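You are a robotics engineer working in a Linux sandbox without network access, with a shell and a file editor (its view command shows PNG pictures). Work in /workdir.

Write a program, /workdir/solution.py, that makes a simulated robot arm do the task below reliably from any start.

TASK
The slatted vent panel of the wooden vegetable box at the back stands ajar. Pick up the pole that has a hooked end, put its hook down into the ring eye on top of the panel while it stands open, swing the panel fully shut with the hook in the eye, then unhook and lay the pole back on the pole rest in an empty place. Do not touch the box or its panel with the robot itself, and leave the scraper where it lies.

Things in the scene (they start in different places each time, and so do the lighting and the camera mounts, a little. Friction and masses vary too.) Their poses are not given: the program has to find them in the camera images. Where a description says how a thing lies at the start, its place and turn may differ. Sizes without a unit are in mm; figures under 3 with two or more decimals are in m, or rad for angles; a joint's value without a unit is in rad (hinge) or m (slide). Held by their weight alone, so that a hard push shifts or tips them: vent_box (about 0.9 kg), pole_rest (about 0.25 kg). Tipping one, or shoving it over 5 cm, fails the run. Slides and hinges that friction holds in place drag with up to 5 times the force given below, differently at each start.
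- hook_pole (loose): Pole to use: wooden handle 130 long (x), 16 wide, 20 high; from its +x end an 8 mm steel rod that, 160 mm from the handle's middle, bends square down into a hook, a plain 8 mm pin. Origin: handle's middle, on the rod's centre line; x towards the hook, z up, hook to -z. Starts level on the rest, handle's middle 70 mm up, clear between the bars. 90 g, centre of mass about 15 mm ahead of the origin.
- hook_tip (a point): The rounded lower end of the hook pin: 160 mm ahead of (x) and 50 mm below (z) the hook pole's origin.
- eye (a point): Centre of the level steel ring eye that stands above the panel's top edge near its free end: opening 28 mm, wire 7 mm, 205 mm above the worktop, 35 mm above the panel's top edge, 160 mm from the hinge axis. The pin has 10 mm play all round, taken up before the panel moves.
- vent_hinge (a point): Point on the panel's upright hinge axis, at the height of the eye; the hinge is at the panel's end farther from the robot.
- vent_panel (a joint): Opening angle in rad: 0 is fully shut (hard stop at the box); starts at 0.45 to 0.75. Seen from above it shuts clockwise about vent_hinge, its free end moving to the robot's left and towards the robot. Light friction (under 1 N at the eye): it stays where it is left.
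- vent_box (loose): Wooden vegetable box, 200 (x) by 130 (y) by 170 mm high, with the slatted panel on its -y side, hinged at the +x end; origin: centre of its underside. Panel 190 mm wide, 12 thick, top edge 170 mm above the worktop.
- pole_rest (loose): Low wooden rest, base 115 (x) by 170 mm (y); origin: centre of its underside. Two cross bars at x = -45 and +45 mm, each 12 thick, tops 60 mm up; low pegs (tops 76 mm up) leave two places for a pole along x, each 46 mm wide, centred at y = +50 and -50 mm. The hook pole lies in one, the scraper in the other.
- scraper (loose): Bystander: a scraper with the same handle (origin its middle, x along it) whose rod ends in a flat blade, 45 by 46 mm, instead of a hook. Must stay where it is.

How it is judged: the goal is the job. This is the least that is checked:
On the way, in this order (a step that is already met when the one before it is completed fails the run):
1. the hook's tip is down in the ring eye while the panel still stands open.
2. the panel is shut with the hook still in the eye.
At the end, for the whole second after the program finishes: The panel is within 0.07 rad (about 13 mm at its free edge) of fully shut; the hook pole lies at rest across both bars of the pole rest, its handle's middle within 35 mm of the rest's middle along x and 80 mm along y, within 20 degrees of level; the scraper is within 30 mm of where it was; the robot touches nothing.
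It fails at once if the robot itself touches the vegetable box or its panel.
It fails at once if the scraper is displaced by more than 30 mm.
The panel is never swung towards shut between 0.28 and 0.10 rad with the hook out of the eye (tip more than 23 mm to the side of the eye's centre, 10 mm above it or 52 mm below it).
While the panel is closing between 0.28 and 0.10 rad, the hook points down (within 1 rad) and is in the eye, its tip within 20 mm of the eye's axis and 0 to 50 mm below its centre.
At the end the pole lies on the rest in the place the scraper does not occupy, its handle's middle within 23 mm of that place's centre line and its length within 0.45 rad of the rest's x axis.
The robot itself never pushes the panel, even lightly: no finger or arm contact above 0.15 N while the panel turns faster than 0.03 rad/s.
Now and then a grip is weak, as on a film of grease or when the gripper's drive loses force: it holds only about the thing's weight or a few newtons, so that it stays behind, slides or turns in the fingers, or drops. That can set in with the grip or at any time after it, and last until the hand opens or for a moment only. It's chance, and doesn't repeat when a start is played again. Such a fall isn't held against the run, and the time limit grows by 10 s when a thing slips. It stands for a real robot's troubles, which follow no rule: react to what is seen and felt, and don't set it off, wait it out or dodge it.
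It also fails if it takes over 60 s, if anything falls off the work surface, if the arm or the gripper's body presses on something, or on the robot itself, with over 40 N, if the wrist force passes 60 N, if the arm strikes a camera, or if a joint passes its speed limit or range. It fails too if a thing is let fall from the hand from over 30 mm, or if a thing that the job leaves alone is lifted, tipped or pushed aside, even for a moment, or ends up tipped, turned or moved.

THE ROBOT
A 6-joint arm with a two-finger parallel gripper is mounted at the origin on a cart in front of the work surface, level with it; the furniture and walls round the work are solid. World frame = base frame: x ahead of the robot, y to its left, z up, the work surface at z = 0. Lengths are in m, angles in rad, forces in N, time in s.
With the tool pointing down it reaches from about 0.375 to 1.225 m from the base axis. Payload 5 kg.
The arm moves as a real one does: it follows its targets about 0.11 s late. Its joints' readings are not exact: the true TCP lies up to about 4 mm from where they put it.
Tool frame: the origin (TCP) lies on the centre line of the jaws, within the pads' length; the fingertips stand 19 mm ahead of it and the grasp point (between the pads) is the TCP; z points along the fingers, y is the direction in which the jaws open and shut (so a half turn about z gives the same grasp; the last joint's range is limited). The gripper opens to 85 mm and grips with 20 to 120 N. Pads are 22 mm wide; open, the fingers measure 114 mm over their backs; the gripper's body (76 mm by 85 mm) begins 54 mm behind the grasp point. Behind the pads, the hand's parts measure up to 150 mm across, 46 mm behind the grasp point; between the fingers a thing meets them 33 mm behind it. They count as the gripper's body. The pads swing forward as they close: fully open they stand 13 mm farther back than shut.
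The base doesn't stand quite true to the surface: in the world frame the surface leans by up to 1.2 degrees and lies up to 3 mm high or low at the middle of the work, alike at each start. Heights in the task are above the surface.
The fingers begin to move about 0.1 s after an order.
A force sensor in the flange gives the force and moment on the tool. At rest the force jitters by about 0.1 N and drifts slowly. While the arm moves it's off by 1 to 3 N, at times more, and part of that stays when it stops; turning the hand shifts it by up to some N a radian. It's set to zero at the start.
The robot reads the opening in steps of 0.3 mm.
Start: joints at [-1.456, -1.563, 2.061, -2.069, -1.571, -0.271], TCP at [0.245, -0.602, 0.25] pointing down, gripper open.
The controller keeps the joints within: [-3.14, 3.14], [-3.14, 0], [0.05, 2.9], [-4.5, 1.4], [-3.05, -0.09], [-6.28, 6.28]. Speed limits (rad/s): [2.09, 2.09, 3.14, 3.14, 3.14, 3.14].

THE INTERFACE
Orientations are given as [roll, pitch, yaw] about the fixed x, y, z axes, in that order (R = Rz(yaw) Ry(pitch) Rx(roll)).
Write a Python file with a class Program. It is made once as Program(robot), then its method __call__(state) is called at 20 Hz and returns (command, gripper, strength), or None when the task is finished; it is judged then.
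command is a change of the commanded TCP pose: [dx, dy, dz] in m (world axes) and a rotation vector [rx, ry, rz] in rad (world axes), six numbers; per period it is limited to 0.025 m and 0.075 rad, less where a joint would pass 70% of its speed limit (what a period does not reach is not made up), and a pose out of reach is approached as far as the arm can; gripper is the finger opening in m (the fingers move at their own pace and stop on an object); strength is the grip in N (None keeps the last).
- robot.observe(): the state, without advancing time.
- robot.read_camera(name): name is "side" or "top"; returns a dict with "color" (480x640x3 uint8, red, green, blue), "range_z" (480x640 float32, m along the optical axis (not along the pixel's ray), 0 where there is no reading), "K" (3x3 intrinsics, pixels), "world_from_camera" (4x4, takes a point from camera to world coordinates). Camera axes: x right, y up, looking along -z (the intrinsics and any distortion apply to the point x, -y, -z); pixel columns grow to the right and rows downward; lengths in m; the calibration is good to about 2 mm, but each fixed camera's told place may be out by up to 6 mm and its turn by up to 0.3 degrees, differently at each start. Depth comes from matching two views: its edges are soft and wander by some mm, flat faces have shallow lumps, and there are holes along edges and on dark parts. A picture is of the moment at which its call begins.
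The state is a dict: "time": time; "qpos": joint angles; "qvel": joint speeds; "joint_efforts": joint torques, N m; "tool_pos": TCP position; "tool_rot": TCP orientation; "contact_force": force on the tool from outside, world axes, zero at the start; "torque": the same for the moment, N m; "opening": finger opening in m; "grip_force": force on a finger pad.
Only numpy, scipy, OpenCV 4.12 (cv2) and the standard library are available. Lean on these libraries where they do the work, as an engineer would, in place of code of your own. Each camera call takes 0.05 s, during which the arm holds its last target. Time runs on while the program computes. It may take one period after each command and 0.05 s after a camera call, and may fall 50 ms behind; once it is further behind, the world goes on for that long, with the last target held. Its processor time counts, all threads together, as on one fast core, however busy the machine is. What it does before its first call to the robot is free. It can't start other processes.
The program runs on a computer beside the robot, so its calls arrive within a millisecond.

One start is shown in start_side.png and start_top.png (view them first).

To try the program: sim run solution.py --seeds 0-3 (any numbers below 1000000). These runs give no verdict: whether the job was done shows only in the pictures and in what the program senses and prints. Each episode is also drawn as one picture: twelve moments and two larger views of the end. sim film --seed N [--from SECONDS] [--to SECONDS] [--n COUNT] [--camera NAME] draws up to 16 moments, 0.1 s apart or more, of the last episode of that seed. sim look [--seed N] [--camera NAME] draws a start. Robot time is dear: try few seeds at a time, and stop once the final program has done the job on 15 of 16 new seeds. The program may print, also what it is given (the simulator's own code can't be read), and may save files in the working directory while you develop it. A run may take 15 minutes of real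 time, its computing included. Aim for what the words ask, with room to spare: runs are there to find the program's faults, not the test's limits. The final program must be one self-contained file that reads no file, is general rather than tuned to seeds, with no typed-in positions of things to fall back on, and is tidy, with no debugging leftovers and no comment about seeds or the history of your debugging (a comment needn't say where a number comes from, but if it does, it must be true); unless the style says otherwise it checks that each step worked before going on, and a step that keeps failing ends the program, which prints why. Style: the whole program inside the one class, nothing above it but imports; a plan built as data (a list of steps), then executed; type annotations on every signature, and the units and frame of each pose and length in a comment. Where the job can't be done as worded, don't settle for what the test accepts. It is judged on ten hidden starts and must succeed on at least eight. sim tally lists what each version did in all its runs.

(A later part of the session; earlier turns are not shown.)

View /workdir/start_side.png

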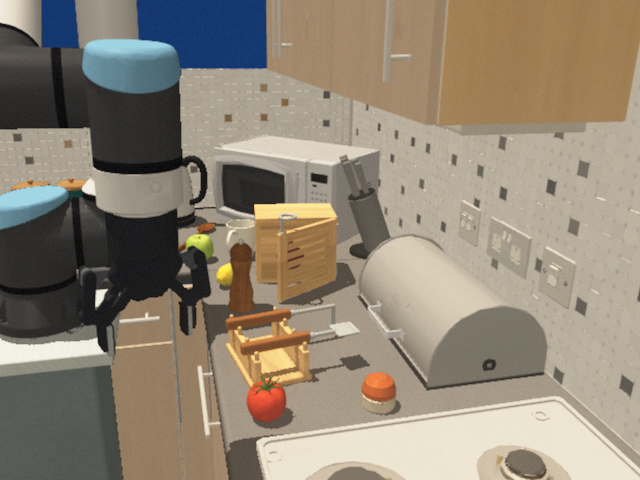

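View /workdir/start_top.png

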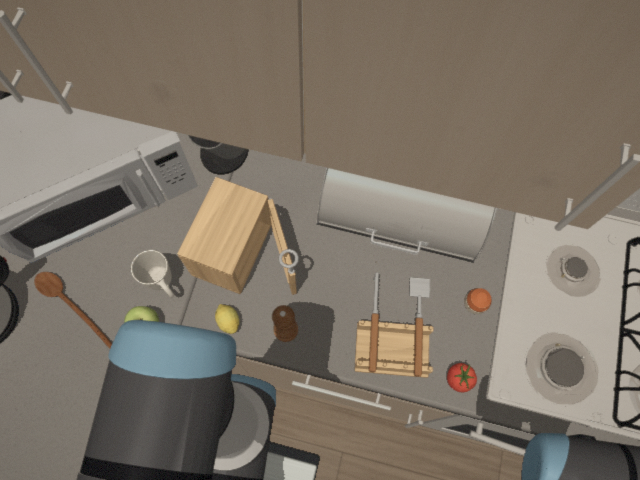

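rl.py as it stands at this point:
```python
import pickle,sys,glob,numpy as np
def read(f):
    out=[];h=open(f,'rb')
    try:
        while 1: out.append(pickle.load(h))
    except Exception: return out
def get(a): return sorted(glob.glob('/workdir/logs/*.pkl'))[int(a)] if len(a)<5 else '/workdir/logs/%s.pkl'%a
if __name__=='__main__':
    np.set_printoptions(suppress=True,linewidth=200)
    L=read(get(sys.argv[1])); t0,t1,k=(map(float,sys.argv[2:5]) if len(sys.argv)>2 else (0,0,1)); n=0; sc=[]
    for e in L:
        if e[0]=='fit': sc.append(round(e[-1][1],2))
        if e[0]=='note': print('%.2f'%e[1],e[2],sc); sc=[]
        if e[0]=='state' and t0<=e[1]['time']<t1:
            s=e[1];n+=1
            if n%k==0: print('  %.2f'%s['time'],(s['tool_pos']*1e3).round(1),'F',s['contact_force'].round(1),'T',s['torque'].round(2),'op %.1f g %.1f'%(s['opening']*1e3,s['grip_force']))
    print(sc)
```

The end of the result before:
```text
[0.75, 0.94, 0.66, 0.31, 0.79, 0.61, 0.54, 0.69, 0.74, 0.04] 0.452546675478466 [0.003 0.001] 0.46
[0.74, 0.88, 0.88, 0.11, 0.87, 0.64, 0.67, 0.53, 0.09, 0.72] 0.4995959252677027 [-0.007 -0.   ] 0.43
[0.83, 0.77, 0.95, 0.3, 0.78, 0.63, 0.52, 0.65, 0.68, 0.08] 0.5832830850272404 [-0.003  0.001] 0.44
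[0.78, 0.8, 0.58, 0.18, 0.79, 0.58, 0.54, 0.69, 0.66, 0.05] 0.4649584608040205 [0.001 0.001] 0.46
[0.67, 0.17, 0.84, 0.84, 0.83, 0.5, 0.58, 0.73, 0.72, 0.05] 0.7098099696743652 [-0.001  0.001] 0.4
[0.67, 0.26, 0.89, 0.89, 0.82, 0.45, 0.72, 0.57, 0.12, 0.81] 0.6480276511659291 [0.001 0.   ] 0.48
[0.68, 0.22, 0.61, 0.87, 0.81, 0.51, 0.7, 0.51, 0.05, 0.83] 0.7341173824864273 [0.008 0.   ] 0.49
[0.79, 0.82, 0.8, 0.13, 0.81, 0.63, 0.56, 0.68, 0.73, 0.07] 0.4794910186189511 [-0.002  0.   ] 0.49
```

```bash
cd /workdir; cat solution.py logwrap.txt > dev.py; time sim run dev.py --seeds 0-3; for i in -4 -3 -2 -1; do python3 rl.py $i; done
```

```text
seed 0: ran (27.34 s, 0.69 s of it while the program computed)
  peaks (forces smoothed over 0.04 s; joint_speed as a share of its limit): {'wrist_N': 9.18, 'joint_speed': 0.37}
  printed:
    /workdir/logs/1799218945.pkl
    Done: panel at 0.012 rad, pole back on the rest.
    lie [-0.0012 -0.0026  0.    ]
seed 1: ran (25.66 s, 0.71 s of it while the program computed)
  peaks (forces smoothed over 0.04 s; joint_speed as a share of its limit): {'wrist_N': 8.08, 'joint_speed': 0.37}
  printed:
    /workdir/logs/1799218945.pkl
    Done: panel at 0.003 rad, pole back on the rest.
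    lie [0.0014 0.0051 0.    ]
seed 2: ran (26.09 s, 0.74 s of it while the program computed)
  peaks (forces smoothed over 0.04 s; joint_speed as a share of its limit): {'wrist_N': 6.64, 'joint_speed': 0.37}
  printed:
    /workdir/logs/1799218945.pkl
    Done: panel at 0.009 rad, pole back on the rest.
    lie [-0.0002 -0.002   0.    ]
seed 3: ran (26.88 s, 0.83 s of it while the program computed)
  peaks (forces smoothed over 0.04 s; joint_speed as a share of its limit): {'wrist_N': 6.25, 'joint_speed': 0.37}
  printed:
    /workdir/logs/1799218945.pkl
    Done: panel at 0.010 rad, pole back on the rest.
    lie [-0.0024 -0.0068  0.    ]
seed 0 drawn, picture: /workdir/pics/film_13_0.png
seed 1 drawn, picture: /workdir/pics/film_13_1.png
seed 2 drawn, picture: /workdir/pics/film_13_2.png
seed 3 drawn, picture: /workdir/pics/film_13_3.png
4 run
0.05 eye [615.   73.6 205. ] angle 0.584 [0.83, 0.77, 0.96, 0.29]
5.38 held [-15.5  -0.    3.1] [ 0.    -0.001 -0.   ] tipoff [ -32.2 -255.7 -156.9] [0.78, 0.63, 0.52, 0.65, 0.68, 0.09, 0.57]
8.32 held [-16.5  -3.6   5.6] [-0.    -0.023  0.003] tipoff [-0.1 -3.2 36.1] [0.46]
8.32 eye [614.7  72.4 205. ] angle 0.590 [0.87]
9.06 held [-14.9  -3.7   5.9] [-0.    -0.016  0.006] tipoff [ 1.2  0.4 13.1] [0.45]
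9.06 eye [614.6  71.9 205. ] angle 0.592 [0.78]
10.51 held [-15.4  -2.2   5.4] [ 0.    -0.006 -0.006] tipoff [ -1.1  -0.3 -22.3] [0.57]
10.51 eye [615.2  72.5 205. ] angle 0.591 [0.73]
12.26 held [-15.2  -1.9   5.2] [ 0.    -0.017  0.001] tipoff [-17.9  49.8 -18.5] [0.56]
12.26 eye [598.8 112.5 205. ] angle 0.319 [0.91]
13.72 held [-14.8  -2.6   5.2] [ 0.    -0.018 -0.008] tipoff [ -4.4  50.2 -19.9] [0.57]
13.72 eye [592.9 155.5 205. ] angle 0.047 [0.95]
14.61 held [-14.8  -1.7   5.5] [ 0.    -0.016 -0.014] tipoff [  0.8  14.7 -20.2] [0.56]
14.61 eye [593.3 162.6 205. ] angle 0.002 [0.95]
16.21 held [-14.3  -2.4   5.3] [ 0.    -0.032 -0.007] tipoff [ 1.3  0.5 37.1] [0.48]
16.21 eye [592.9 161.3 205. ] angle 0.010 [0.92]
[]

real	1m46.440s
user	0m0.055s
sys	0m0.021s
Traceback (most recent call last):
  File "/workdir/rl.py", line 10, in <module>
    L=read(get(sys.argv[1])); t0,t1,k=(map(float,sys.argv[2:5]) if len(sys.argv)>2 else (0,0,1)); n=0; sc=[]
           ~~~^^^^^^^^^^^^^
  File "/workdir/rl.py", line 7, in get
    def get(a): return sorted(glob.glob('/workdir/logs/*.pkl'))[int(a)] if len(a)<5 else '/workdir/logs/%s.pkl'%a
                       ~~~~~~~~~~~~~~~~~~~~~~~~~~~~~~~~~~~~~~~~^^^^^^^^
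IndexError: list index out of range
Traceback (most recent call last):
  File "/workdir/rl.py", line 10, in <module>
    L=read(get(sys.argv[1])); t0,t1,k=(map(float,sys.argv[2:5]) if len(sys.argv)>2 else (0,0,1)); n=0; sc=[]
           ~~~^^^^^^^^^^^^^
  File "/workdir/rl.py", line 7, in get
    def get(a): return sorted(glob.glob('/workdir/logs/*.pkl'))[int(a)] if len(a)<5 else '/workdir/logs/%s.pkl'%a
                       ~~~~~~~~~~~~~~~~~~~~~~~~~~~~~~~~~~~~~~~~^^^^^^^^
IndexError: list index out of range
Traceback (most recent call last):
  File "/workdir/rl.py", line 10, in <module>
    L=read(get(sys.argv[1])); t0,t1,k=(map(float,sys.argv[2:5]) if len(sys.argv)>2 else (0,0,1)); n=0; sc=[]
           ~~~^^^^^^^^^^^^^
  File "/workdir/rl.py", line 7, in get
    def get(a): return sorted(glob.glob('/workdir/logs/*.pkl'))[int(a)] if len(a)<5 else '/workdir/logs/%s.pkl'%a
                       ~~~~~~~~~~~~~~~~~~~~~~~~~~~~~~~~~~~~~~~~^^^^^^^^
IndexError: list index out of range
```

```bash
cd /workdir; sed -i "s|name='/workdir/logs/%d.pkl'%_tm.time()|name='/workdir/logs/%d_%s.pkl'%(_tm.time(),__import__('os').urandom(2).hex())|" logwrap.txt; python3 rl.py -1 2.5 17 3 | cut -c1-120
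```

View /workdir/pics/film_13_2.png

```text
0.05 eye [615.   73.6 205. ] angle 0.584 [0.83, 0.77, 0.96, 0.29]
  2.62 [ 437.1 -203.7  189.9] F [-0.8  2.4  1.8] T [-0.05  0.05 -0.  ] op 50.0 g 0.0
  2.77 [ 437.6 -203.3  165.1] F [-0.5  4.5 -0.3] T [-0.06  0.04 -0.01] op 50.0 g 0.0
  2.92 [ 437.9 -202.6  132.8] F [-1.3  4.4 -0.2] T [-0.06  0.03 -0.01] op 50.0 g 0.0
  3.08 [ 438.  -201.9  103.9] F [-0.7  2.8 -0.6] T [-0.07  0.03 -0.  ] op 50.0 g 0.0
  3.23 [ 438.  -201.4   88.2] F [-0.5  2.2 -0.6] T [-0.05  0.04 -0.01] op 50.0 g 0.0
  3.38 [ 438.2 -201.5   85.4] F [-0.4  2.7  1.1] T [-0.07  0.02 -0.  ] op 50.0 g 0.0
  3.52 [ 438.3 -201.5   83.2] F [-0.1  2.8  0.7] T [-0.06  0.03 -0.01] op 50.0 g 0.0
  3.67 [ 438.4 -201.4   77.8] F [-1.   2.   1.1] T [-0.07  0.03 -0.01] op 50.0 g 0.0
  3.83 [ 438.4 -201.3   70.8] F [-0.7  3.1  0.9] T [-0.07  0.03 -0.01] op 50.0 g 0.0
  3.98 [ 438.5 -201.1   64.5] F [-0.5  3.2  0.5] T [-0.07  0.03 -0.01] op 50.0 g 0.0
  4.12 [ 438.5 -201.    61.1] F [-0.7  2.5  0.6] T [-0.07  0.04 -0.01] op 50.0 g 0.0
  4.28 [ 438.5 -201.    60.5] F [-0.4  2.8  0.6] T [-0.07  0.04 -0.01] op 50.0 g 0.0
  4.42 [ 438.6 -201.1   60.5] F [-0.8  2.6  1. ] T [-0.07  0.03 -0.01] op 29.4 g 0.0
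  4.58 [ 438.7 -201.2   60.6] F [-0.8  3.8  5.5] T [ 0.08  0.15 -0.01] op 15.0 g 77.8
  4.72 [ 438.7 -201.2   60.7] F [0.1 2.6 2.7] T [-0.1  -0.08 -0.02] op 15.0 g 77.8
  4.88 [ 438.3 -201.    63.9] F [ 0.2  2.5 -1.4] T [-0.05  0.03  0.  ] op 15.0 g 77.9
  5.03 [ 438.3 -201.3   75.1] F [-0.5  2.6 -2. ] T [-0.05  0.03 -0.  ] op 15.0 g 77.9
  5.17 [ 438.3 -201.6   86.6] F [-0.7  2.9 -1. ] T [-0.06  0.02 -0.01] op 15.0 g 77.9
  5.33 [ 438.2 -201.7   90.2] F [-0.4  2.9 -1. ] T [-0.05  0.02 -0.01] op 15.0 g 77.9
5.38 held [-15.5  -0.    3.1] [ 0.    -0.001 -0.   ] tipoff [ -32.2 -255.7 -156.9] [0.78, 0.63, 0.52, 0.65, 0.68, 0.09, 
  5.53 [ 438.1 -201.5   91. ] F [-1.5  3.  -2.1] T [-0.06  0.03 -0.  ] op 15.0 g 77.9
  5.67 [ 437.8 -201.6  101.9] F [-0.1  2.6 -3.2] T [-0.04  0.03  0.  ] op 15.0 g 77.9
  5.83 [ 437.6 -202.3  130.4] F [-0.3  3.2 -2.4] T [-0.05  0.02 -0.01] op 15.0 g 77.9
  5.97 [ 437.3 -203.4  171.5] F [-1.1  3.9 -2.2] T [-0.05  0.02 -0.01] op 15.0 g 77.9
  6.12 [ 436.9 -204.3  216.2] F [-0.3  2.9 -0.4] T [-0.05  0.03 -0.01] op 15.0 g 77.9
  6.28 [ 436.4 -205.   254.7] F [-0.6  0.9 -0.4] T [-0.04  0.03 -0.01] op 15.0 g 77.9
  6.42 [ 436.1 -205.4  278.7] F [-0.4  2.5 -0.1] T [-0.05  0.03 -0.01] op 15.0 g 77.9
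  6.58 [ 435.8 -205.2  285. ] F [-0.4  2.2 -1.7] T [-0.08  0.03 -0.01] op 15.0 g 77.9
  6.72 [ 436.4 -199.8  285.4] F [-0.1  2.4 -1.6] T [-0.24  0.05 -0.  ] op 15.0 g 77.9
  6.88 [ 438.9 -178.5  285.9] F [0.  0.7 1.4] T [-0.22  0.05 -0.01] op 15.0 g 77.9
  7.03 [ 443.2 -142.   286.6] F [ 0.   3.2 -1.3] T [-0.17  0.04 -0.01] op 15.0 g 77.9
  7.17 [448.7 -95.1 287.6] F [ 0.8  2.4 -1. ] T [-0.1   0.03 -0.01] op 15.0 g 77.9
  7.33 [454.4 -44.6 288.6] F [-2.   2.6 -1.1] T [-0.02  0.03 -0.01] op 15.0 g 77.9
  7.47 [459.7   2.6 289.5] F [ 0.1  1.7 -0.2] T [ 0.04  0.03 -0.01] op 15.0 g 77.9
  7.62 [463.7  39.8 290.3] F [-0.   2.9 -0.5] T [ 0.11  0.02 -0.01] op 15.0 g 77.9
  7.78 [466.   61.9 290.7] F [-0.8  4.5 -1.5] T [ 0.15  0.01 -0.01] op 15.0 g 77.9
  7.92 [466.6  67.8 290.8] F [-0.5  2.4 -0.7] T [-0.01  0.04 -0.01] op 15.0 g 77.9
  8.07 [466.8  68.3 287.7] F [-0.8  2.9  0.7] T [-0.08  0.03 -0.01] op 15.0 g 77.9
  8.22 [466.7  68.4 283.2] F [-0.7  2.4 -0.9] T [-0.06  0.04 -0.01] op 15.0 g 77.9
8.32 held [-16.5  -3.6   5.6] [-0.    -0.023  0.003] tipoff [-0.1 -3.2 36.1] [0.46]
8.32 eye [614.7  72.4 205. ] angle 0.590 [0.87]
  8.56 [466.8  68.4 282.6] F [-0.3  2.5 -0.4] T [-0.07  0.04 -0.01] op 15.0 g 77.9
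  8.71 [467.   68.9 277.8] F [ 0.1  2.3 -0.7] T [-0.07  0.03 -0.02] op 15.0 g 77.9
  8.86 [466.7  70.2 265.6] F [-0.8  2.5 -1. ] T [-0.06  0.04 -0.01] op 15.0 g 77.9
  9.01 [466.6  70.7 260.8] F [-0.6  2.9 -0.6] T [-0.07  0.03 -0.01] op 15.0 g 77.9
9.06 held [-14.9  -3.7   5.9] [-0.    -0.016  0.006] tipoff [ 1.2  0.4 13.1] [0.45]
9.06 eye [614.6  71.9 205. ] angle 0.592 [0.78]
  9.36 [466.7  70.8 260.4] F [-0.1  2.5 -0.2] T [-0.07  0.05 -0.01] op 15.0 g 77.9
  9.51 [466.7  70.7 258.7] F [-0.5  2.  -0.2] T [-0.06  0.04 -0.01] op 15.0 g 77.9
  9.66 [466.6  70.7 254.2] F [0.6 2.3 0.2] T [-0.07  0.03 -0.01] op 15.0 g 77.9
  9.81 [466.4  70.6 247.7] F [-0.3  2.5 -1.1] T [-0.07  0.04 -0.01] op 15.0 g 77.9
  9.96 [466.2  70.6 240.5] F [-0.3  2.  -0.5] T [-0.06  0.04 -0.01] op 15.0 g 77.9
  10.11 [465.9  70.5 233.9] F [-0.1  2.3 -1. ] T [-0.06  0.04 -0.01] op 15.0 g 77.9
  10.26 [465.8  70.5 229.3] F [-0.4  2.  -0.4] T [-0.06  0.04 -0.01] op 15.0 g 77.9
  10.41 [465.7  70.4 227.5] F [-0.4  2.8 -0.3] T [-0.07  0.05 -0.01] op 15.0 g 77.9
10.51 held [-15.4  -2.2   5.4] [ 0.    -0.006 -0.006] tipoff [ -1.1  -0.3 -22.3] [0.57]
10.51 eye [615.2  72.5 205. ] angle 0.591 [0.73]
  10.76 [465.7  70.4 227.3] F [-0.4  3.  -0.7] T [-0.08  0.04 -0.01] op 15.0 g 77.9
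  10.91 [465.3  71.2 227.4] F [-0.1  1.8 -0.6] T [-0.09  0.03 -0.01] op 15.0 g 77.9
  11.06 [463.8  74.3 227.5] F [-0.2  2.  -0.5] T [-0.09  0.03 -0.01] op 15.0 g 77.9
  11.21 [461.1  79.9 227.9] F [ 1.   0.7 -0.4] T [-0.37 -0.19 -0.16] op 15.0 g 77.9
  11.36 [458.   87.2 228.3] F [-0.4  0.6 -1.6] T [-0.3  -0.02 -0.13] op 15.0 g 77.9
  11.51 [455.   95.6 228.8] F [ 0.   1.6 -1. ] T [-0.29 -0.01 -0.12] op 15.0 g 77.9
  11.66 [452.4 104.  229.3] F [-0.2  1.8 -1. ] T [-0.29  0.03 -0.13] op 15.0 g 77.9
  11.81 [450.5 111.4 229.7] F [ 0.1  1.1 -0.4] T [-0.3   0.1  -0.14] op 15.0 g 77.9
  11.96 [449.4 116.7 230. ] F [-0.5  1.8 -0.4] T [-0.28  0.14 -0.13] op 15.0 g 77.9
  12.11 [448.9 119.4 230.2] F [-0.4  1.7 -1.5] T [-0.27  0.14 -0.12] op 15.0 g 77.9
12.26 held [-15.2  -1.9   5.2] [ 0.    -0.017  0.001] tipoff [-17.9  49.8 -18.5] [0.56]
12.26 eye [598.8 112.5 205. ] angle 0.319 [0.91]
  12.26 [448.8 119.8 230.2] F [-0.4  1.1 -1. ] T [-0.31  0.15 -0.13] op 15.0 g 77.9
  12.57 [448.7 120.3 230.2] F [-0.   1.2 -1.3] T [-0.35  0.14 -0.13] op 15.0 g 77.9
  12.72 [448.1 123.3 230.1] F [ 0.6  0.6 -0.4] T [-0.36  0.08 -0.13] op 15.0 g 77.9
  12.88 [447.1 129.5 230. ] F [-0.6  2.1 -0.2] T [-0.34  0.05 -0.14] op 15.0 g 77.9
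  13.03 [446.1 137.8 229.9] F [-0.7  1.6 -0.1] T [-0.32  0.07 -0.13] op 15.0 g 77.9
  13.18 [445.4 146.7 229.6] F [-0.5  1.2 -0.7] T [-0.3   0.07 -0.13] op 15.0 g 77.9
  13.32 [445.2 154.6 229.5] F [-0.3  2.  -0.9] T [-0.27  0.09 -0.12] op 15.0 g 77.9
  13.47 [445.3 160.  229.4] F [-0.2  1.7 -1. ] T [-0.25  0.08 -0.12] op 15.0 g 77.9
  13.62 [445.4 162.1 229.4] F [-0.6  1.5 -0.6] T [-0.26  0.1  -0.12] op 15.0 g 77.9
13.72 held [-14.8  -2.6   5.2] [ 0.    -0.018 -0.008] tipoff [ -4.4  50.2 -19.9] [0.57]
13.72 eye [592.9 155.5 205. ] angle 0.047 [0.95]
  13.96 [445.4 162.4 229.4] F [-0.2  2.1 -0.7] T [-0.29  0.09 -0.12] op 15.0 g 77.9
  14.11 [445.3 163.3 229.4] F [ 0.4  1.5 -0.8] T [-0.32  0.09 -0.12] op 15.0 g 77.9
  14.26 [445.1 166.1 229.3] F [-0.1  1.6 -0.8] T [-0.3   0.04 -0.12] op 15.0 g 77.9
  14.41 [444.8 168.9 229.3] F [ 0.2  1.4 -0.6] T [-0.27  0.   -0.12] op 15.0 g 77.9
  14.56 [444.8 169.8 229.3] F [ 0.1  1.4 -1. ] T [-0.29  0.   -0.12] op 15.0 g 77.9
14.61 held [-14.8  -1.7   5.5] [ 0.    -0.016 -0.014] tipoff [  0.8  14.7 -20.2] [0.56]
14.61 eye [593.3 162.6 205. ] angle 0.002 [0.95]
  14.86 [444.8 169.5 229.3] F [-0.3  3.1 -0.8] T [-0.03  0.04 -0.03] op 15.0 g 77.9
  15.01 [444.5 165.2 229.2] F [-0.6  2.7 -0.5] T [-0.11  0.04 -0.02] op 15.0 g 77.9
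  15.16 [444.4 162.6 229.1] F [-0.8  3.4 -0.8] T [-0.09  0.03 -0.01] op 15.0 g 77.9
  15.31 [444.2 162.3 231.1] F [-0.4  3.1 -1. ] T [-0.06  0.04 -0.01] op 15.0 g 77.9
  15.46 [444.1 162.1 239. ] F [-0.8  2.9 -1.4] T [-0.06  0.04 -0.02] op 15.0 g 77.9
  15.61 [444.1 161.9 251.5] F [-0.6  2.4 -0.6] T [-0.06  0.04 -0.01] op 15.0 g 77.9
  15.76 [444.  161.7 265.5] F [-0.2  4.  -0.2] T [-0.06  0.04 -0.01] op 15.0 g 77.9
  15.91 [443.9 161.4 277. ] F [ 0.1  3.7 -0.6] T [-0.06  0.04 -0.01] op 15.0 g 77.9
  16.06 [443.8 161.3 283.1] F [-0.4  3.  -0.4] T [-0.07  0.03 -0.01] op 15.0 g 77.9
16.21 held [-14.3  -2.4   5.3] [ 0.    -0.032 -0.007] tipoff [ 1.3  0.5 37.1] [0.48]
16.21 eye [592.9 161.3 205. ] angle 0.010 [0.92]
  16.21 [443.7 161.3 284.1] F [-0.1  2.6 -1.2] T [-0.06  0.05 -0.01] op 15.0 g 77.9
  16.51 [443.6 161.3 285.4] F [ 0.1  2.3 -1.4] T [-0.05  0.04 -0.  ] op 15.0 g 77.9
  16.66 [443.6 161.2 290.8] F [ 0.2  2.9 -1.1] T [-0.06  0.04 -0.  ] op 15.0 g 77.9
  16.81 [443.6 160.7 292.2] F [-0.1  2.9 -1.3] T [ 0.03  0.05 -0.01] op 15.0 g 77.9
  16.96 [443.4 152.9 292.1] F [ 0.1  4.8 -0.9] T [ 0.09  0.04 -0.  ] op 15.0 g 77.9
[]
```

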